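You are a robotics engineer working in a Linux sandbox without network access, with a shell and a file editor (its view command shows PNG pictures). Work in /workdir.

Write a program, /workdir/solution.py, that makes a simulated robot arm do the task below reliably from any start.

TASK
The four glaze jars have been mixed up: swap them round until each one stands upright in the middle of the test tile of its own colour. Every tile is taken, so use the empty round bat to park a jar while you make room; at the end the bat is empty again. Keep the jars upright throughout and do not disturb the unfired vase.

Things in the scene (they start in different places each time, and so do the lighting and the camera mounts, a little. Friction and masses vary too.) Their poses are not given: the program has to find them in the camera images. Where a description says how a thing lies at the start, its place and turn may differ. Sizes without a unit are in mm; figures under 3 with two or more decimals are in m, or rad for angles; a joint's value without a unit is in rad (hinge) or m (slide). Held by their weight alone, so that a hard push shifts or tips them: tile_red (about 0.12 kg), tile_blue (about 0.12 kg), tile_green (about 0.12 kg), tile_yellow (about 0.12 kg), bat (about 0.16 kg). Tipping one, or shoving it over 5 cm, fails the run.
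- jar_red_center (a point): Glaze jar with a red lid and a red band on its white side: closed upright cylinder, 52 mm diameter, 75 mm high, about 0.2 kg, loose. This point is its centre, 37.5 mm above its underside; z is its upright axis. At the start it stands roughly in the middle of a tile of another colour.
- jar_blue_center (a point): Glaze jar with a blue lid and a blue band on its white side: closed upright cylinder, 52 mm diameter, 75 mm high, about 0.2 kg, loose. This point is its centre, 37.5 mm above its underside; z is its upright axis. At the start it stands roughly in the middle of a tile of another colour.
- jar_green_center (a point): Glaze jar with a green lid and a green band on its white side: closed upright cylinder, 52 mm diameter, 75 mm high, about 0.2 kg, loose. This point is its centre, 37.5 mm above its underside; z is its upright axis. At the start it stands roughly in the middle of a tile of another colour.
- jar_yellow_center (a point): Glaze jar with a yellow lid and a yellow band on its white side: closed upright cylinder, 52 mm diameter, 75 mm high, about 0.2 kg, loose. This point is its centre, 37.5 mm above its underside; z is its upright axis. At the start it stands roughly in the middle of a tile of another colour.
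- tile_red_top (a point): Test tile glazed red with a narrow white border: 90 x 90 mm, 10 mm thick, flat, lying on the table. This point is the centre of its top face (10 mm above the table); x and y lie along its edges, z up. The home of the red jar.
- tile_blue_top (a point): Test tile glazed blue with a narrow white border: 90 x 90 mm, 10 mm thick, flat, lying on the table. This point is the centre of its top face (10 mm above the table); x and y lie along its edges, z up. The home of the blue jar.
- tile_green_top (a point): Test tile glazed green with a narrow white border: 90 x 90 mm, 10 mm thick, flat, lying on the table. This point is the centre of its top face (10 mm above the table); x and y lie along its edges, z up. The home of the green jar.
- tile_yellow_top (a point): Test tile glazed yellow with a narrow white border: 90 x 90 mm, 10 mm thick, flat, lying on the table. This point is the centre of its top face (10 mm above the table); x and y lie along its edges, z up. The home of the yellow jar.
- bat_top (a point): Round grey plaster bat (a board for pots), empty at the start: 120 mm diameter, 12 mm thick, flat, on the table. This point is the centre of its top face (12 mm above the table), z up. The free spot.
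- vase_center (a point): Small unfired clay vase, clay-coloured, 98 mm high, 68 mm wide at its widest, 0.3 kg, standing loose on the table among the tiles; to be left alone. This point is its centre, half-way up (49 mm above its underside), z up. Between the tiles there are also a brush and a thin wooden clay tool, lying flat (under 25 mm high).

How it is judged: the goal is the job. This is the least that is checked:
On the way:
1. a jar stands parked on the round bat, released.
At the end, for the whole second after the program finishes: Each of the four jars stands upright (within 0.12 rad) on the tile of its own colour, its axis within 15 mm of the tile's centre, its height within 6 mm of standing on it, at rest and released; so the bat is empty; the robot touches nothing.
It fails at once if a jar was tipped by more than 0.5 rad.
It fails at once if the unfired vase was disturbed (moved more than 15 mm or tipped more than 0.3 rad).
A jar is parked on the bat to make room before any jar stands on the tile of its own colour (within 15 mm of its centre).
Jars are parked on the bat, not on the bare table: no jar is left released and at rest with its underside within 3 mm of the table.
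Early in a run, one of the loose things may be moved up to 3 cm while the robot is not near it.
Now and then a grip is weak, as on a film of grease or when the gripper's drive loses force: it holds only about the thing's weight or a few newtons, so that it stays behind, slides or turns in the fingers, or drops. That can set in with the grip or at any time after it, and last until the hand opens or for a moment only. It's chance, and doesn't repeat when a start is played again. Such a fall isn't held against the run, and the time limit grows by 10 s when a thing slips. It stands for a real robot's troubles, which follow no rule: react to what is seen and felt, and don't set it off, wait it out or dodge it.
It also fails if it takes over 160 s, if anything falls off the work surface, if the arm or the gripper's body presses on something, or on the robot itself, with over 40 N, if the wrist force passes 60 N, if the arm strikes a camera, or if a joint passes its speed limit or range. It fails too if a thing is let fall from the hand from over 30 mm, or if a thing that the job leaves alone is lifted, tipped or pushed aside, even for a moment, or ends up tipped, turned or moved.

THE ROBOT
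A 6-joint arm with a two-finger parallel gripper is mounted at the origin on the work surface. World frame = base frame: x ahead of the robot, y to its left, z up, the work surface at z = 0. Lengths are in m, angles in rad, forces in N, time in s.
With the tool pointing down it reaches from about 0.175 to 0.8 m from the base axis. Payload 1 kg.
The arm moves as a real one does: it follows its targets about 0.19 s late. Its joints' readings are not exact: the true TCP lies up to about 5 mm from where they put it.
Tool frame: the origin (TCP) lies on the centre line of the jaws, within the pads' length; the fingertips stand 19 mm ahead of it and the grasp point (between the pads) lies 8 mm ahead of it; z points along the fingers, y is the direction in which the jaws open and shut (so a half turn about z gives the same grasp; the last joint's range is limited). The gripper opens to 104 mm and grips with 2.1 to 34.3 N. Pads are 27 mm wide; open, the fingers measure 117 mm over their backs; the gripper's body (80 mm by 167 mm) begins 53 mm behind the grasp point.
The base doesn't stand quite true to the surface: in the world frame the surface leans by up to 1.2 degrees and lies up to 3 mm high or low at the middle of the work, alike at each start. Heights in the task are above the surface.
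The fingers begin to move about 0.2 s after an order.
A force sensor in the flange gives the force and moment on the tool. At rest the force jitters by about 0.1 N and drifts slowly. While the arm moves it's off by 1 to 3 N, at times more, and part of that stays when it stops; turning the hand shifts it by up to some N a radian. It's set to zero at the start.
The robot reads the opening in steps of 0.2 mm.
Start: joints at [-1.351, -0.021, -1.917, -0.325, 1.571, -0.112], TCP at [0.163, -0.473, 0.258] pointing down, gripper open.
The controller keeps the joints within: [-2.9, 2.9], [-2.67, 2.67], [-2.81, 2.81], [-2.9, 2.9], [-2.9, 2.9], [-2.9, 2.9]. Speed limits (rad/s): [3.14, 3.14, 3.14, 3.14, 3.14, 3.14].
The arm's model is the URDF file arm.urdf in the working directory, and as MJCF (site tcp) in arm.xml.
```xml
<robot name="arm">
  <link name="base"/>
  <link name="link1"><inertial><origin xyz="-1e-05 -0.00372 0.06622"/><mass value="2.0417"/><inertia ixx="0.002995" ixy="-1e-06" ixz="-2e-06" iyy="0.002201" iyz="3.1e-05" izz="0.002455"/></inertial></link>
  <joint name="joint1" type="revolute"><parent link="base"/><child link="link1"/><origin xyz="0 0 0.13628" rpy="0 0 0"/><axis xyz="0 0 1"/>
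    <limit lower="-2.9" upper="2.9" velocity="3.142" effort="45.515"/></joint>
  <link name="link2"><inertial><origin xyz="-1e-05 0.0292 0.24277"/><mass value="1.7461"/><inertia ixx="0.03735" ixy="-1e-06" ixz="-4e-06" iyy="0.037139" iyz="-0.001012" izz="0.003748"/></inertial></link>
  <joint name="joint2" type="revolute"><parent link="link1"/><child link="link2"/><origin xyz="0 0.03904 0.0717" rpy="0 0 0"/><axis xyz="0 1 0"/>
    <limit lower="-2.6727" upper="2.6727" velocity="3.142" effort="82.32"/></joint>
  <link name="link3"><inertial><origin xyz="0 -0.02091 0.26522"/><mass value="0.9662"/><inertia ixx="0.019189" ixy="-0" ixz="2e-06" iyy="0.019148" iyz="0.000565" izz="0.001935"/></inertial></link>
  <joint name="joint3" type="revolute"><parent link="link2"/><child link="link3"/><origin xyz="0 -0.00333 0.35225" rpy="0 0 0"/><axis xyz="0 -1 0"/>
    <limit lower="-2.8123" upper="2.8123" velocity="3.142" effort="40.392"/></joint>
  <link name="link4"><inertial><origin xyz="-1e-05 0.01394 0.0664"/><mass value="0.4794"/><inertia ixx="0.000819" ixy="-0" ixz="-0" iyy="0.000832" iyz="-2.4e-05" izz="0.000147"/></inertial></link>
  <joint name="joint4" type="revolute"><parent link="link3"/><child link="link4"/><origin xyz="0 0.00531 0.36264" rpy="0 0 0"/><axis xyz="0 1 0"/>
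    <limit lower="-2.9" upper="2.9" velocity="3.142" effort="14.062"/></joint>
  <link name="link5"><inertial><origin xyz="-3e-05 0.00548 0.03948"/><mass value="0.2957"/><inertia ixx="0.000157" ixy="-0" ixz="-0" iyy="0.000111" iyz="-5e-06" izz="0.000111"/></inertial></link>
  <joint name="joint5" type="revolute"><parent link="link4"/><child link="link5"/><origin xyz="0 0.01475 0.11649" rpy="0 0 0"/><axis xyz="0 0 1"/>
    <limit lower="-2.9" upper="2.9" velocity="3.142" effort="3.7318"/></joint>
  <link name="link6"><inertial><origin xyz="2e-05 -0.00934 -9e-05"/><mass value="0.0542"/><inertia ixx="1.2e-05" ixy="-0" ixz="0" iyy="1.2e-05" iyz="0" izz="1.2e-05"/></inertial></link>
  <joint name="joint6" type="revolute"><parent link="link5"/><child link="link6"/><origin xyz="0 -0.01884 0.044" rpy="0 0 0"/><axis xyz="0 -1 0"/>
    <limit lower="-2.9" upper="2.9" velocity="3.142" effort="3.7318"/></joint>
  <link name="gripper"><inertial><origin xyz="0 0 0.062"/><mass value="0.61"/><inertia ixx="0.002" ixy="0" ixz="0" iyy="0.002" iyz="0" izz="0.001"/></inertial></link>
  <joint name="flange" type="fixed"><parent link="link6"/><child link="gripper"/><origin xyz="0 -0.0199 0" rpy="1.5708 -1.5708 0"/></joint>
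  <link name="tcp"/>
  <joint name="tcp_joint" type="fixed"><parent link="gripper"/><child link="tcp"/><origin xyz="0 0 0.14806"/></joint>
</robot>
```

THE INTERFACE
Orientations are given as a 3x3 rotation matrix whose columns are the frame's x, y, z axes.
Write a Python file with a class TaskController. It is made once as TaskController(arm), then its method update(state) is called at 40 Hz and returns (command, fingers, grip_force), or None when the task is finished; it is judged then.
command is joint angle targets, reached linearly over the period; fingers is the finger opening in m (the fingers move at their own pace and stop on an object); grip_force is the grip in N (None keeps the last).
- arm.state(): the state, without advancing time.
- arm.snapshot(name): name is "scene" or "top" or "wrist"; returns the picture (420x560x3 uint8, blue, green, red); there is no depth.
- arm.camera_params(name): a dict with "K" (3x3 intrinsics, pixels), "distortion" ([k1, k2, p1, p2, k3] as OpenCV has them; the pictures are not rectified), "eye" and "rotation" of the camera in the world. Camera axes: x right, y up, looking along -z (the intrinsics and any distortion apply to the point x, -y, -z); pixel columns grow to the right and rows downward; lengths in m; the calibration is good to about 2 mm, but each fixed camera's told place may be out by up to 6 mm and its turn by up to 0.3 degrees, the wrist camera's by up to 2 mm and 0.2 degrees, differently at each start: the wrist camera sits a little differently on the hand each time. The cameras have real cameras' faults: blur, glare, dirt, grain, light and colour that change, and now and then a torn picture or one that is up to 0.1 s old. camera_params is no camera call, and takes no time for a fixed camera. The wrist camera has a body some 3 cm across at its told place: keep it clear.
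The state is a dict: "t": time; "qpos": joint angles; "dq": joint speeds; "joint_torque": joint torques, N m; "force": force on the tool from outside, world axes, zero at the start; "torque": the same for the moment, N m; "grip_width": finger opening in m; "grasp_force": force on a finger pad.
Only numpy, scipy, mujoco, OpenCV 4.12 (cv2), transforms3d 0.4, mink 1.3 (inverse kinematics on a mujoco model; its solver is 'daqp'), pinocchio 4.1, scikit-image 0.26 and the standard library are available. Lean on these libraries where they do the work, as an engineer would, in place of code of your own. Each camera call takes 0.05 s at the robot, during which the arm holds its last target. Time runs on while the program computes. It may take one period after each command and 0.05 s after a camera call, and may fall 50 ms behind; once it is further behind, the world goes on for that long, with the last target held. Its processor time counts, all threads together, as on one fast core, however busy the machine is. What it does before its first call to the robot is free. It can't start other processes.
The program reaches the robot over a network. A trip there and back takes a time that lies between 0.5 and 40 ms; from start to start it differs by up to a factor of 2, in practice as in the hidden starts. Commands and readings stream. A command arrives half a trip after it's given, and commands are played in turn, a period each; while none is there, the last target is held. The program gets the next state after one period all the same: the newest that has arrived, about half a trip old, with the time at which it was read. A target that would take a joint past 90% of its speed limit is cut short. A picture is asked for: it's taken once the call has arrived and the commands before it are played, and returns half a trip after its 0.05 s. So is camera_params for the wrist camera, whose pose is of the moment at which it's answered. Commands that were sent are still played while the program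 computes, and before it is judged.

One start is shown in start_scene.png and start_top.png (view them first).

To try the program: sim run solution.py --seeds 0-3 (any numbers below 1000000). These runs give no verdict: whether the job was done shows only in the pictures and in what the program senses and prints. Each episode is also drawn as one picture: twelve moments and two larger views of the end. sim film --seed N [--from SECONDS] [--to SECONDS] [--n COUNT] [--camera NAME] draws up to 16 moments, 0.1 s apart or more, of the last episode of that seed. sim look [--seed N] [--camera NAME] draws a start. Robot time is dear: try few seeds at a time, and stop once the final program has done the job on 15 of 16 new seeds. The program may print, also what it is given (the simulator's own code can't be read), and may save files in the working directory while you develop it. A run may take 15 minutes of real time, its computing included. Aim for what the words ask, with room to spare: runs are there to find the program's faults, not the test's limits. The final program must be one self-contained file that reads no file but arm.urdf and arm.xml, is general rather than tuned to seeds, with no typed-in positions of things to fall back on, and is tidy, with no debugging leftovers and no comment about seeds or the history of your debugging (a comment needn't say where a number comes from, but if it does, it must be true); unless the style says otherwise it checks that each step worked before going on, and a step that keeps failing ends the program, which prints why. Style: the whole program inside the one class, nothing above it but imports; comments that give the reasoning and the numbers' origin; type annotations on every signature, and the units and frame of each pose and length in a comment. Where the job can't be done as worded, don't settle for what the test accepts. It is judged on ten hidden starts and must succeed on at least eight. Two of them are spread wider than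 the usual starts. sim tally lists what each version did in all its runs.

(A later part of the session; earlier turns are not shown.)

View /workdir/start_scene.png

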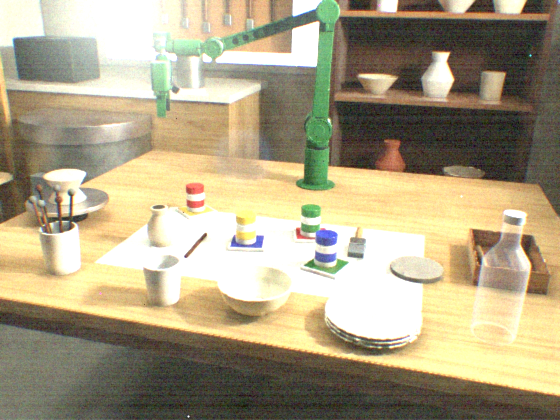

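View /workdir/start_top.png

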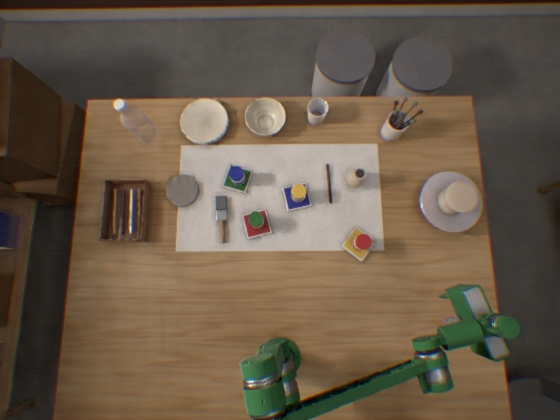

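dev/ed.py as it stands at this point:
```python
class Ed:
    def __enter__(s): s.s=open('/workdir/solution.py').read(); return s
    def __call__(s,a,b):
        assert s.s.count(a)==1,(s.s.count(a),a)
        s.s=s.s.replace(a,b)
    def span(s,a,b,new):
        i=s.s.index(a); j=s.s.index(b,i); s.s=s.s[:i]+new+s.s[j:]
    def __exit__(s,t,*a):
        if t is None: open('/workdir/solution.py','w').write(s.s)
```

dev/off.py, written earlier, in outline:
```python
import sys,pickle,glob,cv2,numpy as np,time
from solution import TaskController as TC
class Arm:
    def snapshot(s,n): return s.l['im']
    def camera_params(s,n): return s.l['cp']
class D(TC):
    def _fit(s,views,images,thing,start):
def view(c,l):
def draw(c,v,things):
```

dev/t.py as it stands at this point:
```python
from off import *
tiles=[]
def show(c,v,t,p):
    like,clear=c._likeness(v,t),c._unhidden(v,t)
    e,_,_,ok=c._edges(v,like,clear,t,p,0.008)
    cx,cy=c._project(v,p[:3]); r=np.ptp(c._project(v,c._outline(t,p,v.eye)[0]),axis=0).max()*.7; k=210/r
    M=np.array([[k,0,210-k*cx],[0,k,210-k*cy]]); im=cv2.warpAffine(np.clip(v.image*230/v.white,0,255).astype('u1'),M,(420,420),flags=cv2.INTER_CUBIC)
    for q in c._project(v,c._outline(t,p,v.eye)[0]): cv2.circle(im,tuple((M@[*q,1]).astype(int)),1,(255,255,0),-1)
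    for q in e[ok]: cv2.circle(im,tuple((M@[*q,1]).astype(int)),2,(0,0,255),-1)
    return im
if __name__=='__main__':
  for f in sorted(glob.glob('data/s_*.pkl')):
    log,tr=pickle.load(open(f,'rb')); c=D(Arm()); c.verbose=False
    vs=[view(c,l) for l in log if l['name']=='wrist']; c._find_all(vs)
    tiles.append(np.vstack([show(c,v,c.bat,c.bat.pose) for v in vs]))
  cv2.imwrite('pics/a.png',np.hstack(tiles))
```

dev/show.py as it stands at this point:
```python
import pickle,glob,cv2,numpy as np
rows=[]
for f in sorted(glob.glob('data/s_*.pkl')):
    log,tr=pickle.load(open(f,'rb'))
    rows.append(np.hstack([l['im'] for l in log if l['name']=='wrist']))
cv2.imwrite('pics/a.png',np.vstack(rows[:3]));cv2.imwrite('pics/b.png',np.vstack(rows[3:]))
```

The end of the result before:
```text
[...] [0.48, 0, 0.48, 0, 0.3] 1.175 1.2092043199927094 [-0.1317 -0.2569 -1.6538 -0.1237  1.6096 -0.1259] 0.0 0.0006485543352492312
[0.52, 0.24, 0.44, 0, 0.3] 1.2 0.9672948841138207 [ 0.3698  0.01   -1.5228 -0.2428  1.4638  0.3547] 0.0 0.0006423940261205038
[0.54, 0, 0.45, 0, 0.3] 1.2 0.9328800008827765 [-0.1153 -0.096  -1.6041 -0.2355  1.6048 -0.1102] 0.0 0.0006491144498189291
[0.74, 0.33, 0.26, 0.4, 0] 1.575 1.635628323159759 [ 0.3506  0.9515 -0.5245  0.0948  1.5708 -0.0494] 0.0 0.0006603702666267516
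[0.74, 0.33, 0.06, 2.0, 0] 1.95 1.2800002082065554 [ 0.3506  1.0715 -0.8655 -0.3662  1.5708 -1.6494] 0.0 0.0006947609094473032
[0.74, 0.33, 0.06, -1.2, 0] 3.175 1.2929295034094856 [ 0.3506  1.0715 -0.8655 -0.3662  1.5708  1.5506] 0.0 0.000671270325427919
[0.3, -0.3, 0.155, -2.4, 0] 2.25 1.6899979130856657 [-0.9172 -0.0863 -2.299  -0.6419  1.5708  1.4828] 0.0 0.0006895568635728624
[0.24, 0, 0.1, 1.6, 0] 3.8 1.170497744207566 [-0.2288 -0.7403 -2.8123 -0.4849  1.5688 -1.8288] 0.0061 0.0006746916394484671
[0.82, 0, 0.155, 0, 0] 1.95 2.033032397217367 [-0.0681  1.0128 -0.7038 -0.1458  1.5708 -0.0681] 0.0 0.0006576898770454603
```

```bash
cd /workdir/dev; python3 - <<'E'
from ed import Ed
with Ed() as r:
    r("< 0.24)  # the reach ends at 0.175 m","< 0.29)  # nearer in, the elbow meets its limit")
E
cd ..; cat solution.py dev/wrap.txt > dev/logged.py; sim run dev/logged.py --seeds 1-2
```

```text
seed 1: stopped at 91.76 s: the program stopped with an error, or used up its computing time (91.76 s, 1.04 s of it while the program computed)
  peaks (forces smoothed over 0.04 s; joint_speed as a share of its limit): {'wrist_N': 5.66, 'joint_speed': 0.46}
  printed:
    Traceback (most recent call last):
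      File "/workdir/dev/logged.py", line 734, in update
        n='data/r_%s.pkl'%os.urandom(3).hex(); pickle.dump((s.log,s.tr,s.said),open(n,'wb')); print(n,s.surface)
                                               ~~~~~~~~~~~^^^^^^^^^^^^^^^^^^^^^^^^^^^^^^^^^^
    OSError: [Errno 27] File too large
       5.3 s  survey: the red jar wasn't found
      11.2 s  red jar on yellow tile, yellow jar on blue tile, green jar on red tile, blue jar on green tile
      11.2 s  yellow jar to bat
      18.2 s  the yellow jar is hard to see in the hand; taking it to sit as it was gripped
      20.3 s  the yellow jar is hard to see in the hand; taking it to sit as it was gripped
      25.3 s  the yellow jar is 0.6 mm from the middle of the bat, -5.8 mm in height
      25.3 s  blue jar to blue tile
      31.3 s  the blue jar is hard to see in the hand; taking it to sit as it was gripped
      34.5 s  the blue jar is hard to see in the hand; taking it to sit as it was gripped
      39.3 s  the blue jar is 0.8 mm from the middle of the blue tile, -2.8 mm in height
      39.3 s  green jar to green tile
      45.4 s  the green jar is hard to see in the hand; taking it to sit as it was gripped
      49.7 s  the green jar is hard to see in the hand; taking it to sit as it was gripped
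      54.6 s  the green jar is 1.8 mm from the middle of the green tile, -2.9 mm in height
      54.6 s  red jar to red tile
      61.0 s  the red jar is hard to see in the hand; taking it to sit as it was gripped
      63.4 s  the red jar is hard to see in the hand; taking it to sit as it was gripped
      68.1 s  the red jar is 1.5 mm from the middle of the red tile, -2.5 mm in height
      68.1 s  yellow jar to yellow tile
      74.7 s  the yellow jar is hard to see in the hand; taking it to sit as it was gripped
      80.3 s  the yellow jar is hard to see in the hand; taking it to sit as it was gripped
      85.1 s  the yellow jar is 1.2 mm from the middle of the yellow tile, -3.5 mm in height
      87.2 s  the red jar is 1.7 mm from the middle of the red tile, -2.2 mm in height
      89.6 s  the blue jar is 0.8 mm from the middle of the blue tile, -3.0 mm in height
      91.8 s  the green jar is 1.8 mm from the middle of the green tile, -2.6 mm in height
      91.8 s  done: every jar stands on its own tile
seed 2: stopped at 90.43 s: the program stopped with an error, or used up its computing time (90.43 s, 0.95 s of it while the program computed)
  peaks (forces smoothed over 0.04 s; joint_speed as a share of its limit): {'wrist_N': 6.4, 'joint_speed': 0.41}
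  printed:
    Traceback (most recent call last):
      File "/workdir/dev/logged.py", line 734, in update
        n='data/r_%s.pkl'%os.urandom(3).hex(); pickle.dump((s.log,s.tr,s.said),open(n,'wb')); print(n,s.surface)
                                               ~~~~~~~~~~~^^^^^^^^^^^^^^^^^^^^^^^^^^^^^^^^^^
    OSError: [Errno 27] File too large
       5.4 s  red jar on green tile, yellow jar on red tile, green jar on blue tile, blue jar on yellow tile
       5.4 s  red jar to bat
      13.2 s  the red jar is hard to see in the hand; taking it to sit as it was gripped
      15.9 s  the red jar is hard to see in the hand; taking it to sit as it was gripped
      20.4 s  the red jar is 1.2 mm from the middle of the bat, +0.1 mm in height
      20.4 s  green jar to green tile
      28.9 s  the green jar is hard to see in the hand; taking it to sit as it was gripped
      33.7 s  the green jar is hard to see in the hand; taking it to sit as it was gripped
      39.0 s  the green jar is 2.2 mm from the middle of the green tile, -2.8 mm in height
      39.0 s  blue jar to blue tile
      44.7 s  the blue jar is hard to see in the hand; taking it to sit as it was gripped
      49.7 s  the blue jar is hard to see in the hand; taking it to sit as it was gripped
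      54.7 s  the blue jar is 1.2 mm from the middle of the blue tile, -3.2 mm in height
      54.7 s  yellow jar to yellow tile
      61.2 s  the yellow jar is hard to see in the hand; taking it to sit as it was gripped
      63.8 s  the yellow jar is hard to see in the hand; taking it to sit as it was gripped
      68.8 s  the yellow jar is 1.3 mm from the middle of the yellow tile, -4.2 mm in height
      68.8 s  red jar to red tile
      75.4 s  the red jar is hard to see in the hand; taking it to sit as it was gripped
      78.4 s  the red jar is hard to see in the hand; taking it to sit as it was gripped
      83.4 s  the red jar is 1.8 mm from the middle of the red tile, -2.6 mm in height
      85.5 s  the green jar is 2.2 mm from the middle of the green tile, -3.0 mm in height
      87.5 s  the yellow jar is 1.1 mm from the middle of the yellow tile, -4.0 mm in height
      90.4 s  the blue jar is 1.1 mm from the middle of the blue tile, -2.3 mm in height
      90.4 s  done: every jar stands on its own tile
seed 1 drawn, picture: /workdir/pics/film_10_1.png
seed 2 drawn, picture: /workdir/pics/film_10_2.png
2 run
```

```bash
cd /workdir; ls -la data | grep r_; cat > dev/rec.py <<'E'
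import pickle,glob,io,cv2,numpy as np
# salvage the pictures that made it into the cut-off logs
for f in sorted(glob.glob('data/r_*.pkl')):
    u=pickle._Unpickler(open(f,'rb'))
    try: u.load()
    except Exception as e: pass
    L=[v for v in u.memo.values() if isinstance(v,dict) and 'cp' in v and 'loc' in v]
    print(f,len(L)); pickle.dump((L,[],[]),open(f.replace('r_','x_'),'wb'))
    for i,l in enumerate(L):
        for n,g,r,p,sh,_ in l['loc']: print(i,round(l['st']['t'],1),n,g.round(4),None if p is None else p.round(4),sh)
E
python3 dev/rec.py; rm data/r_*
```

View /workdir/pics/film_10_1.png

```text
-rw-r--r-- 1 agent agent 67108864 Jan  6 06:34 r_229176.pkl
-rw-r--r-- 1 agent agent 67108864 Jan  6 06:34 r_4a5134.pkl
data/r_229176.pkl 94
2 5.3 red jar [0.5   0.    0.085 0.   ] None [0.75]
2 5.3 red jar [0.5   0.    0.085 0.   ] None [0.34, 0.55]
2 5.3 red jar [0.5   0.    0.085 0.   ] None [0.55, 0.56]
5 11.2 red jar [0.5   0.    0.085 0.   ] [ 0.3669 -0.2614  0.0781  0.    ] [0.98]
5 11.2 yellow jar [0.5   0.    0.085 0.   ] [0.5899 0.1076 0.0827 0.    ] [0.76]
5 11.2 green jar [0.5   0.    0.085 0.   ] [ 0.5878 -0.3056  0.0736  0.    ] [0.84]
5 11.2 blue jar [0.5   0.    0.085 0.   ] [0.3995 0.1886 0.0853 0.    ] [0.94]
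5 11.2 vase [0.5   0.    0.098 0.   ] [ 0.4814  0.0874  0.0999 -0.    ] [0.93]
5 11.2 bat [0.5   0.    0.012 0.   ] [ 0.5704  0.2788  0.0086 -0.    ] [0.61, 0.33, 0.45, 0.38, 0.34]
5 11.2 yellow tile [ 0.3669 -0.2614  0.0031     nan] [ 0.3709 -0.2611  0.0064  0.1508] [1.0]
5 11.2 blue tile [0.5899 0.1076 0.0077    nan] [0.5952 0.1059 0.0129 1.4509] [0.85]
5 11.2 red tile [ 0.5878 -0.3056 -0.0014     nan] [ 0.5812 -0.3003  0.003   0.3008] [1.0]
5 11.2 green tile [0.3995 0.1886 0.0103    nan] [0.4026 0.1925 0.0143 1.3599] [0.99]
6 14.1 yellow jar [0.5899 0.1076 0.0827 0.    ] [0.5887 0.1058 0.0794 0.    ] [0.98]
7 14.2 yellow jar [0.5887 0.1058 0.0794 0.    ] [0.5886 0.1058 0.0794 0.    ] [0.95]
8 17.7 yellow jar [0.5884 0.1058 0.1284 0.    ] None [0.0, 0.0, 0.0]
9 17.8 yellow jar [0.5884 0.1058 0.1284 0.    ] None [0.0, 0.0, 0.0]
10 17.9 yellow jar [0.5884 0.1058 0.1284 0.    ] None [0.0, 0.0, 0.0]
11 18.1 yellow jar [0.5884 0.1058 0.1284 0.    ] None [0.0, 0.0, 0.0]
12 19.8 yellow jar [0.5708 0.2783 0.1325 0.    ] None [0.0, 0.0]
13 19.9 yellow jar [0.5708 0.2783 0.1325 0.    ] None [0.0, 0.0]
14 20.1 yellow jar [0.5708 0.2783 0.1325 0.    ] None [0.0, 0.0]
15 20.2 yellow jar [0.5708 0.2783 0.1325 0.    ] None [0.0]
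16 20.3 bat [ 0.5704  0.2788  0.0086 -0.    ] [ 0.581   0.2796  0.0134 -0.    ] [1.0]
17 20.4 bat [ 0.581   0.2796  0.0134 -0.    ] [ 0.5809  0.2798  0.0142 -0.    ] [1.0]
18 25.1 yellow jar [0.5811 0.2797 0.0823 0.    ] [0.5812 0.2803 0.0831 0.    ] [0.91]
19 25.2 yellow jar [0.5812 0.2803 0.0831 0.    ] [0.5811 0.2802 0.0829 0.    ] [0.92]
20 27.1 blue jar [0.3995 0.1886 0.0853 0.    ] [ 0.3983  0.1867  0.0827 -0.    ] [0.97]
21 27.2 blue jar [ 0.3983  0.1867  0.0827 -0.    ] [ 0.3983  0.1867  0.0827 -0.    ] [0.97]
22 30.9 blue jar [ 0.3979  0.1867  0.1311 -0.    ] None [0.0, 0.0]
23 31.0 blue jar [ 0.3979  0.1867  0.1311 -0.    ] None [0.0, 0.0]
24 31.1 blue jar [ 0.3979  0.1867  0.1311 -0.    ] None [0.0, 0.0]
25 31.2 blue jar [ 0.3979  0.1867  0.1311 -0.    ] None [0.0, 0.0]
26 34.0 blue jar [ 0.5954  0.1064  0.1293 -0.    ] None [0.0, 0.0]
27 34.1 blue jar [ 0.5954  0.1064  0.1293 -0.    ] None [0.0, 0.0]
28 34.2 blue jar [ 0.5954  0.1064  0.1293 -0.    ] None [0.0, 0.0]
29 34.4 blue jar [ 0.5954  0.1064  0.1293 -0.    ] None [0.0, 0.0]
30 34.5 blue tile [0.5952 0.1059 0.0129 1.4509] [0.5936 0.1042 0.009  1.4374] [1.0]
31 34.6 blue tile [0.5936 0.1042 0.009  1.4374] [0.5936 0.1042 0.0091 1.4381] [1.0]
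32 38.8 blue jar [ 0.5943  0.1043  0.0812 -0.    ] [ 0.5943  0.1048  0.0813 -0.    ] [0.91]
33 38.9 blue jar [ 0.5943  0.1048  0.0813 -0.    ] [ 0.5943  0.1048  0.0813 -0.    ] [0.91]
34 39.0 blue tile [0.5936 0.1042 0.0091 1.4377] [0.5937 0.1044 0.0093 1.4396] [1.0]
35 39.2 blue tile [0.5937 0.1044 0.0093 1.4396] [0.5936 0.1044 0.009  1.4382] [1.0]
36 41.5 green jar [ 0.5878 -0.3056  0.0736  0.    ] [ 0.5884 -0.304   0.0779 -0.    ] [0.94]
37 41.6 green jar [ 0.5884 -0.304   0.0779 -0.    ] [ 0.5878 -0.3052  0.0782 -0.    ] [0.94]
38 44.9 green jar [ 0.588  -0.3042  0.12   -0.    ] None [0.0, 0.0]
39 45.0 green jar [ 0.588  -0.3042  0.12   -0.    ] None [0.0, 0.0]
40 45.2 green jar [ 0.588  -0.3042  0.12   -0.    ] None [0.0, 0.0]
41 45.3 green jar [ 0.588  -0.3042  0.12   -0.    ] None [0.0, 0.0]
42 49.3 green jar [ 0.4023  0.1925  0.1318 -0.    ] None [0.0, 0.0]
43 49.4 green jar [ 0.4023  0.1925  0.1318 -0.    ] None [0.0, 0.0]
44 49.5 green jar [ 0.4023  0.1925  0.1318 -0.    ] None [0.0, 0.0]
45 49.6 green jar [ 0.4023  0.1925  0.1318 -0.    ] None [0.0, 0.0]
46 49.7 green tile [0.4026 0.1925 0.0143 1.3599] [0.4015 0.1905 0.0108 1.3561] [1.0]
47 49.9 green tile [0.4015 0.1905 0.0108 1.3561] [0.4015 0.1905 0.0108 1.3563] [1.0]
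48 54.2 green jar [ 0.4016  0.1905  0.0823 -0.    ] [ 0.4031  0.1916  0.0827 -0.    ] [0.73]
49 54.3 green jar [ 0.4031  0.1916  0.0827 -0.    ] [0.4031 0.1916 0.0826 0.    ] [0.75]
50 54.4 green tile [0.4015 0.1905 0.0108 1.3562] [0.4015 0.1907 0.0105 1.3572] [1.0]
51 54.5 green tile [0.4015 0.1907 0.0105 1.3572] [0.4014 0.1907 0.0105 1.3571] [1.0]
52 57.0 red jar [ 0.3669 -0.2614  0.0781  0.    ] [ 0.368  -0.2617  0.0798 -0.    ] [0.91]
53 57.1 red jar [ 0.368  -0.2617  0.0798 -0.    ] [ 0.3681 -0.2616  0.0799 -0.    ] [0.92]
54 60.5 red jar [ 0.3681 -0.261   0.1222 -0.    ] None [0.0]
55 60.6 red jar [ 0.3681 -0.261   0.1222 -0.    ] None [0.0]
56 60.8 red jar [ 0.3681 -0.261   0.1222 -0.    ] None [0.0]
57 60.9 red jar [ 0.3681 -0.261   0.1222 -0.    ] None [0.0]
58 62.9 red jar [ 0.5808 -0.3005  0.1209 -0.    ] None [0.0, 0.0]
59 63.0 red jar [ 0.5808 -0.3005  0.1209 -0.    ] None [0.0, 0.0]
60 63.2 red jar [ 0.5808 -0.3005  0.1209 -0.    ] None [0.0, 0.0]
61 63.3 red jar [ 0.5808 -0.3005  0.1209 -0.    ] None [0.0, 0.0]
62 63.4 red tile [ 0.5812 -0.3003  0.003   0.3008] [ 0.5817 -0.3003  0.0069  0.3065] [1.0]
63 63.5 red tile [ 0.5817 -0.3003  0.0069  0.3065] [ 0.5817 -0.3003  0.0069  0.3064] [1.0]
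64 67.7 red jar [ 0.5822 -0.3006  0.0783 -0.    ] [ 0.5832 -0.3002  0.0793 -0.    ] [0.94]
65 67.8 red jar [ 0.5832 -0.3002  0.0793 -0.    ] [ 0.5832 -0.3003  0.0794 -0.    ] [0.91]
66 67.9 red tile [ 0.5817 -0.3003  0.0069  0.3064] [ 0.5818 -0.3001  0.0069  0.3067] [1.0]
67 68.0 red tile [ 0.5818 -0.3001  0.0069  0.3067] [ 0.5818 -0.3001  0.0068  0.3058] [1.0]
68 70.6 yellow jar [0.5811 0.2802 0.083  0.    ] [0.5813 0.2799 0.0829 0.    ] [0.91]
69 70.8 yellow jar [0.5813 0.2799 0.0829 0.    ] [0.5812 0.2799 0.0828 0.    ] [0.91]
70 74.2 yellow jar [0.581  0.2799 0.132  0.    ] None [0.0, 0.0]
71 74.3 yellow jar [0.581  0.2799 0.132  0.    ] None [0.0]
72 74.4 yellow jar [0.581  0.2799 0.132  0.    ] None [0.0]
73 74.6 yellow jar [0.581  0.2799 0.132  0.    ] None [0.0]
74 79.8 yellow jar [ 0.3708 -0.2608  0.1228  0.    ] None [0.0]
75 79.9 yellow jar [ 0.3708 -0.2608  0.1228  0.    ] None [0.0, 0.0]
76 80.0 yellow jar [ 0.3708 -0.2608  0.1228  0.    ] None [0.0, 0.0]
77 80.2 yellow jar [ 0.3708 -0.2608  0.1228  0.    ] None [0.0, 0.0]
78 80.3 yellow tile [ 0.3709 -0.2611  0.0064  0.1508] [ 0.3725 -0.262   0.0083  0.1468] [1.0]
79 80.4 yellow tile [ 0.3725 -0.262   0.0083  0.1468] [ 0.3723 -0.2623  0.0081  0.1475] [1.0]
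80 84.7 yellow jar [ 0.3726 -0.2624  0.0794  0.    ] [ 0.3737 -0.262   0.0796  0.    ] [0.83]
81 84.8 yellow jar [ 0.3737 -0.262   0.0796  0.    ] [ 0.3737 -0.2621  0.0795  0.    ] [0.84]
82 84.9 yellow tile [ 0.3724 -0.2621  0.0082  0.1471] [ 0.3725 -0.262   0.008   0.1473] [1.0]
83 85.0 yellow tile [ 0.3725 -0.262   0.008   0.1473] [ 0.3725 -0.262   0.0081  0.147 ] [1.0]
84 86.8 red jar [ 0.5832 -0.3002  0.0794 -0.    ] [ 0.5833 -0.3002  0.0794 -0.    ] [0.92]
85 86.9 red jar [ 0.5833 -0.3002  0.0794 -0.    ] [ 0.5833 -0.3002  0.0795 -0.    ] [0.91]
86 87.0 red tile [ 0.5818 -0.3001  0.0068  0.3062] [ 0.5817 -0.3001  0.0066  0.3068] [1.0]
87 87.1 red tile [ 0.5817 -0.3001  0.0066  0.3068] [ 0.5817 -0.3001  0.0066  0.3079] [1.0]
88 89.2 blue jar [ 0.5943  0.1048  0.0813 -0.    ] [ 0.5945  0.1051  0.0813 -0.    ] [0.89]
89 89.3 blue jar [ 0.5945  0.1051  0.0813 -0.    ] [ 0.5944  0.105   0.0812 -0.    ] [0.89]
90 89.4 blue tile [0.5936 0.1044 0.0092 1.4389] [0.5937 0.1046 0.0092 1.4385] [1.0]
91 89.5 blue tile [0.5937 0.1046 0.0092 1.4385] [0.5937 0.1046 0.0092 1.4394] [1.0]
92 91.3 green jar [ 0.4031  0.1916  0.0827 -0.    ] [ 0.4031  0.1913  0.0828 -0.    ] [0.72]
93 91.4 green jar [ 0.4031  0.1913  0.0828 -0.    ] [ 0.4031  0.1913  0.0826 -0.    ] [0.75]
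data/r_4a5134.pkl 93
2 5.4 red jar [0.5   0.    0.085 0.   ] [ 0.5503  0.1634  0.0818 -0.    ] [0.73]
2 5.4 yellow jar [0.5   0.    0.085 0.   ] [ 0.4207 -0.0139  0.0825  0.    ] [0.71]
2 5.4 green jar [0.5   0.    0.085 0.   ] [ 0.4468 -0.3025  0.0767 -0.    ] [0.83]
2 5.4 blue jar [0.5   0.    0.085 0.   ] [0.395  0.2385 0.0845 0.    ] [0.8]
2 5.4 vase [0.5   0.    0.098 0.   ] [ 0.5126 -0.2052  0.0956 -0.    ] [0.76, 0.53, 0.36]
2 5.4 bat [0.5   0.    0.012 0.   ] [ 0.7137 -0.0864  0.004   0.    ] [0.66, 0.48, 0.28, 0.38, 0.28]
2 5.4 green tile [0.5503 0.1634 0.0068    nan] [0.5503 0.1623 0.0137 1.4168] [0.74, 0.73, 0.73]
2 5.4 red tile [ 0.4207 -0.0139  0.0075     nan] [ 0.4225 -0.0138  0.0103  0.8317] [0.84]
2 5.4 blue tile [ 0.4468 -0.3025  0.0017     nan] [ 0.4439 -0.3055  0.0026  0.8007] [0.91]
2 5.4 yellow tile [0.395  0.2385 0.0095    nan] [0.3902 0.2357 0.0132 0.1986] [0.77, 0.77, 0.72]
3 9.0 red jar [ 0.5503  0.1634  0.0818 -0.    ] [ 0.5482  0.1618  0.0816 -0.    ] [0.98]
4 9.1 red jar [ 0.5482  0.1618  0.0816 -0.    ] [ 0.5481  0.1619  0.0816 -0.    ] [0.97]
5 12.7 red jar [ 0.5479  0.1618  0.1305 -0.    ] None [0.0]
6 12.8 red jar [ 0.5479  0.1618  0.1305 -0.    ] None [0.0]
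7 12.9 red jar [ 0.5479  0.1618  0.1305 -0.    ] None [0.0]
8 13.1 red jar [ 0.5479  0.1618  0.1305 -0.    ] None [0.0]
9 15.4 red jar [ 0.7136 -0.0862  0.1283 -0.    ] None [0.0]
10 15.5 red jar [ 0.7136 -0.0862  0.1283 -0.    ] None [0.0]
11 15.7 red jar [ 0.7136 -0.0862  0.1283 -0.    ] None [0.0]
12 15.8 red jar [ 0.7136 -0.0862  0.1283 -0.    ] None [0.0]
13 15.9 bat [ 0.7137 -0.0864  0.004   0.    ] [ 0.7217 -0.0771  0.0063 -0.    ] [0.93]
14 16.0 bat [ 0.7217 -0.0771  0.0063 -0.    ] [ 0.7217 -0.0769  0.006  -0.    ] [0.95]
15 20.1 red jar [ 0.722  -0.077   0.0812 -0.    ] [ 0.7223 -0.0781  0.0813 -0.    ] [0.94]
16 20.3 red jar [ 0.7223 -0.0781  0.0813 -0.    ] [ 0.7222 -0.0781  0.0811 -0.    ] [0.94]
17 22.7 green jar [ 0.4468 -0.3025  0.0767 -0.    ] [ 0.4481 -0.291   0.0676  0.    ] [0.97]
18 22.9 green jar [ 0.4481 -0.291   0.0676  0.    ] [ 0.4481 -0.2911  0.0677  0.    ] [0.94]
19 28.4 green jar [ 0.4482 -0.2905  0.1208  0.    ] None [0.0]
20 28.5 green jar [ 0.4482 -0.2905  0.1208  0.    ] None [0.0]
21 28.6 green jar [ 0.4482 -0.2905  0.1208  0.    ] None [0.0]
22 28.7 green jar [ 0.4482 -0.2905  0.1208  0.    ] None [0.0]
23 33.2 green jar [0.5501 0.1619 0.1311 0.    ] None [0.0, 0.0]
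24 33.3 green jar [0.5501 0.1619 0.1311 0.    ] None [0.0]
25 33.4 green jar [0.5501 0.1619 0.1311 0.    ] None [0.0]
26 33.6 green jar [0.5501 0.1619 0.1311 0.    ] None [0.0]
27 33.7 green tile [0.5503 0.1623 0.0137 1.4168] [0.5479 0.1615 0.0087 1.4123] [1.0]
28 33.8 green tile [0.5479 0.1615 0.0087 1.4123] [0.548  0.1616 0.0089 1.4116] [1.0]
29 38.5 green jar [0.548  0.1616 0.077  0.    ] [0.546  0.1626 0.0811 0.    ] [0.92]
30 38.6 green jar [0.546  0.1626 0.0811 0.    ] [0.5459 0.1626 0.0807 0.    ] [0.91]
31 38.8 green tile [0.548  0.1616 0.0088 1.4119] [0.5479 0.1616 0.0087 1.4119] [1.0]
32 38.9 green tile [0.5479 0.1616 0.0087 1.4119] [0.5479 0.1616 0.0086 1.4127] [1.0]
33 40.5 blue jar [0.395  0.2385 0.0845 0.    ] [0.3925 0.2358 0.0816 0.    ] [0.94]
34 40.6 blue jar [0.3925 0.2358 0.0816 0.    ] [ 0.3926  0.2359  0.0818 -0.    ] [0.91]
35 44.2 blue jar [ 0.3923  0.2356  0.13   -0.    ] None [0.0, 0.0]
36 44.4 blue jar [ 0.3923  0.2356  0.13   -0.    ] None [0.0, 0.0]
37 44.5 blue jar [ 0.3923  0.2356  0.13   -0.    ] None [0.0, 0.0]
38 44.6 blue jar [ 0.3923  0.2356  0.13   -0.    ] None [0.0, 0.0]
39 49.2 blue jar [ 0.4444 -0.3047  0.1209 -0.    ] None [0.0]
40 49.3 blue jar [ 0.4444 -0.3047  0.1209 -0.    ] None [0.0]
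41 49.5 blue jar [ 0.4444 -0.3047  0.1209 -0.    ] None [0.0, 0.0]
42 49.6 blue jar [ 0.4444 -0.3047  0.1209 -0.    ] None [0.0, 0.0]
43 49.7 blue tile [ 0.4439 -0.3055  0.0026  0.8007] [ 0.4447 -0.3022  0.0079  0.7916] [1.0]
44 49.8 blue tile [ 0.4447 -0.3022  0.0079  0.7916] [ 0.4447 -0.3022  0.0078  0.7907] [1.0]
45 54.2 blue jar [ 0.4449 -0.3026  0.0786 -0.    ] [ 0.445  -0.3031  0.0791 -0.    ] [0.86]
46 54.3 blue jar [ 0.445  -0.3031  0.0791 -0.    ] [ 0.445  -0.3032  0.0792 -0.    ] [0.88]
47 54.4 blue tile [ 0.4447 -0.3022  0.0078  0.7912] [ 0.4447 -0.3021  0.0073  0.7917] [1.0]
48 54.5 blue tile [ 0.4447 -0.3021  0.0073  0.7917] [ 0.4447 -0.302   0.0073  0.791 ] [1.0]
49 57.0 yellow jar [ 0.4207 -0.0139  0.0825  0.    ] [ 0.4204 -0.0153  0.0798 -0.    ] [0.91]
50 57.1 yellow jar [ 0.4204 -0.0153  0.0798 -0.    ] [ 0.4203 -0.0155  0.0796 -0.    ] [0.91]
51 60.7 yellow jar [ 0.4199 -0.0154  0.1254 -0.    ] None [0.0]
52 60.8 yellow jar [ 0.4199 -0.0154  0.1254 -0.    ] None [0.0]
53 60.9 yellow jar [ 0.4199 -0.0154  0.1254 -0.    ] None [0.0]
54 61.0 yellow jar [ 0.4199 -0.0154  0.1254 -0.    ] None [0.0]
55 63.3 yellow jar [ 0.3899  0.2354  0.1305 -0.    ] None [0.0, 0.0]
56 63.4 yellow jar [ 0.3899  0.2354  0.1305 -0.    ] None [0.0, 0.0]
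57 63.5 yellow jar [ 0.3899  0.2354  0.1305 -0.    ] None [0.0, 0.0]
58 63.7 yellow jar [ 0.3899  0.2354  0.1305 -0.    ] None [0.0, 0.0]
59 63.8 yellow tile [0.3902 0.2357 0.0132 0.1986] [0.3881 0.2331 0.0096 0.1911] [1.0]
60 63.9 yellow tile [0.3881 0.2331 0.0096 0.1911] [0.3881 0.2331 0.0095 0.19  ] [1.0]
61 68.3 yellow jar [ 0.3884  0.2332  0.0811 -0.    ] [ 0.3893  0.2326  0.0802 -0.    ] [0.88]
62 68.5 yellow jar [ 0.3893  0.2326  0.0802 -0.    ] [ 0.3893  0.2326  0.0802 -0.    ] [0.89]
63 68.6 yellow tile [0.3881 0.2331 0.0095 0.1905] [0.3882 0.2332 0.0095 0.192 ] [1.0]
64 68.7 yellow tile [0.3882 0.2332 0.0095 0.192 ] [0.3882 0.2332 0.0094 0.1926] [1.0]
65 71.3 red jar [ 0.7222 -0.0781  0.0812 -0.    ] [ 0.7222 -0.0779  0.081  -0.    ] [0.92]
66 71.4 red jar [ 0.7222 -0.0779  0.081  -0.    ] [ 0.7221 -0.0786  0.0809 -0.    ] [0.91]
67 74.9 red jar [ 0.7219 -0.0782  0.1278 -0.    ] None [0.0, 0.0]
68 75.1 red jar [ 0.7219 -0.0782  0.1278 -0.    ] None [0.0]
69 75.2 red jar [ 0.7219 -0.0782  0.1278 -0.    ] None [0.0, 0.0]
70 75.3 red jar [ 0.7219 -0.0782  0.1278 -0.    ] None [0.0]
71 77.9 red jar [ 0.4229 -0.0138  0.1265 -0.    ] None [0.0]
72 78.0 red jar [ 0.4229 -0.0138  0.1265 -0.    ] None [0.0]
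73 78.1 red jar [ 0.4229 -0.0138  0.1265 -0.    ] None [0.0]
74 78.3 red jar [ 0.4229 -0.0138  0.1265 -0.    ] None [0.0]
75 78.4 red tile [ 0.4225 -0.0138  0.0103  0.8317] [ 0.4213 -0.0158  0.0096  0.8131] [1.0]
76 78.5 red tile [ 0.4213 -0.0158  0.0096  0.8131] [ 0.4213 -0.0157  0.0096  0.8135] [1.0]
77 82.8 red jar [ 0.4219 -0.0158  0.0814 -0.    ] [ 0.4228 -0.017   0.0815 -0.    ] [0.89]
78 83.0 red jar [ 0.4228 -0.017   0.0815 -0.    ] [ 0.4228 -0.017   0.0815  0.    ] [0.92]
79 83.1 red tile [ 0.4213 -0.0158  0.0096  0.8133] [ 0.4214 -0.0158  0.0091  0.8121] [1.0]
80 83.2 red tile [ 0.4214 -0.0158  0.0091  0.8121] [ 0.4214 -0.0157  0.0092  0.8124] [1.0]
81 85.0 green jar [0.546  0.1626 0.0809 0.    ] [0.546  0.1626 0.0806 0.    ] [0.91]
82 85.1 green jar [0.546  0.1626 0.0806 0.    ] [0.5458 0.1625 0.0804 0.    ] [0.91]
83 85.2 green tile [0.5479 0.1616 0.0087 1.4123] [0.5479 0.1615 0.0085 1.4123] [1.0]
84 85.4 green tile [0.5479 0.1615 0.0085 1.4123] [0.5479 0.1615 0.0085 1.412 ] [1.0]
85 87.0 yellow jar [ 0.3893  0.2326  0.0802 -0.    ] [ 0.3891  0.2327  0.0806 -0.    ] [0.89]
86 87.1 yellow jar [ 0.3891  0.2327  0.0806 -0.    ] [ 0.3891  0.2327  0.0805 -0.    ] [0.86]
87 87.2 yellow tile [0.3882 0.2332 0.0095 0.1923] [0.3881 0.2332 0.0094 0.1912] [1.0]
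88 87.3 yellow tile [0.3881 0.2332 0.0094 0.1912] [0.3881 0.2332 0.0096 0.1918] [1.0]
89 89.9 blue jar [ 0.445  -0.3032  0.0792 -0.    ] [ 0.4448 -0.3072  0.0796 -0.    ] [0.83]
90 90.0 blue jar [ 0.4448 -0.3072  0.0796 -0.    ] [ 0.4449 -0.3069  0.0798 -0.    ] [0.83]
91 90.2 blue tile [ 0.4447 -0.302   0.0073  0.7913] [ 0.4439 -0.3065  0.0069  0.7933] [1.0]
92 90.3 blue tile [ 0.4439 -0.3065  0.0069  0.7933] [ 0.444  -0.3062  0.007   0.793 ] [1.0]
```

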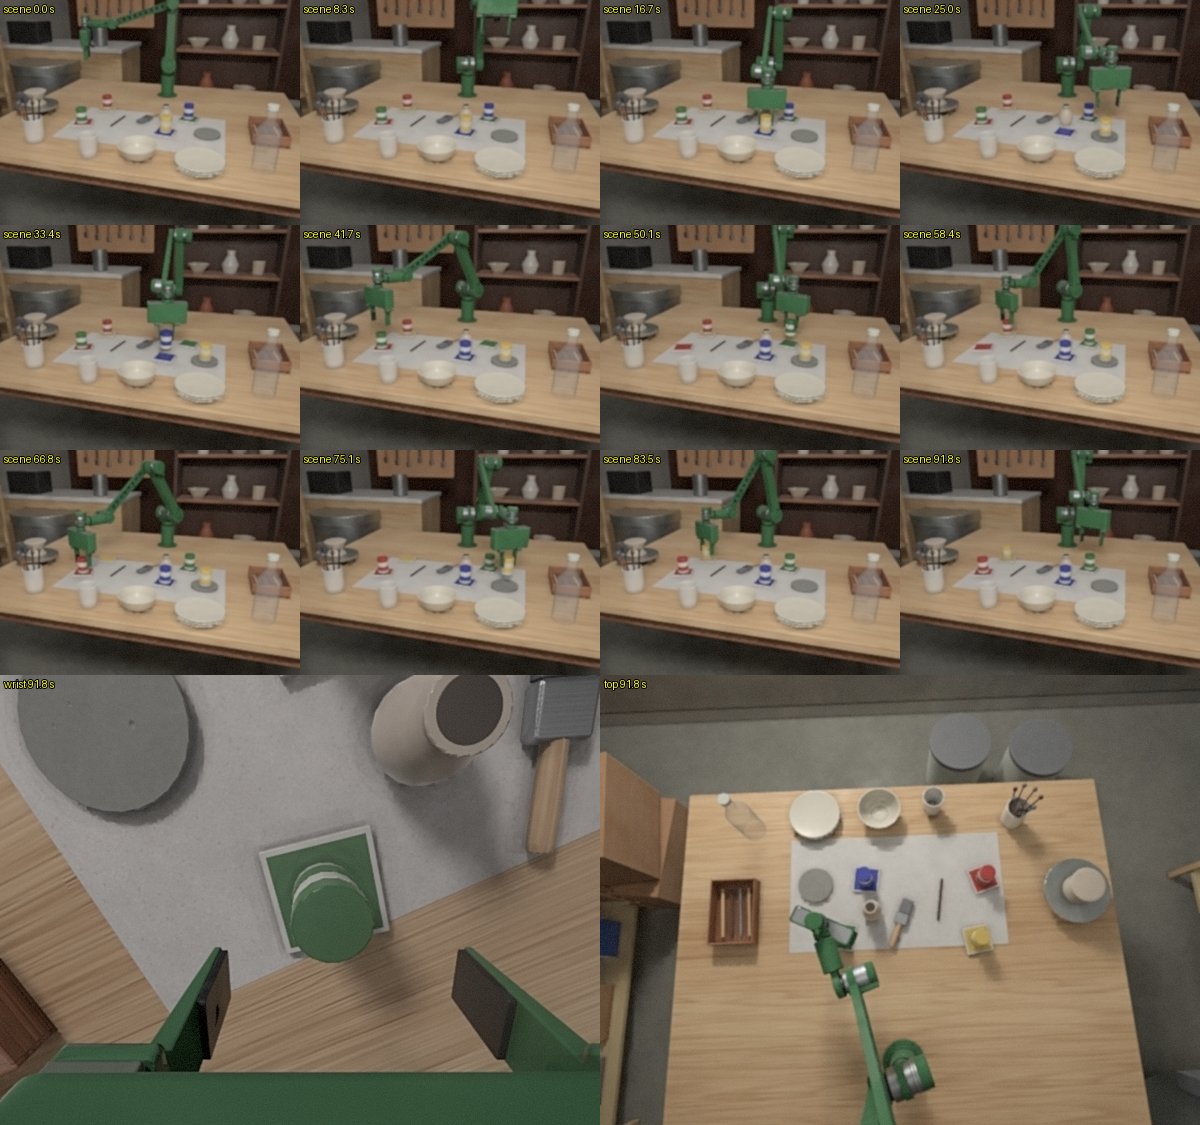

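```bash
cd /workdir; cat > dev/t3.py <<'E'
from off import *
from t import show
A=pickle.load(open('data/x_229176.pkl','rb'))[0];B=pickle.load(open('data/x_4a5134.pkl','rb'))[0]
c=D(Arm())
def one(l,k=0):
    v=view(c,l); th=[]
    if l['loc']:
        n,g,r,p,sh,_=l['loc'][k]; t={str(t):t for t in allthings(c)}[n]; t.pose=g if p is None else p; th=[t]
    return draw(c,v,th)
ims=[one(l) for l in (A[0],A[1],A[2],A[8],A[42],B[19],B[17],B[9],A[48])]
cv2.imwrite('pics/a.png',np.vstack([np.hstack(ims[i:i+3]) for i in (0,3,6)]))
E
python3 dev/t3.py
```

View /workdir/pics/a.png

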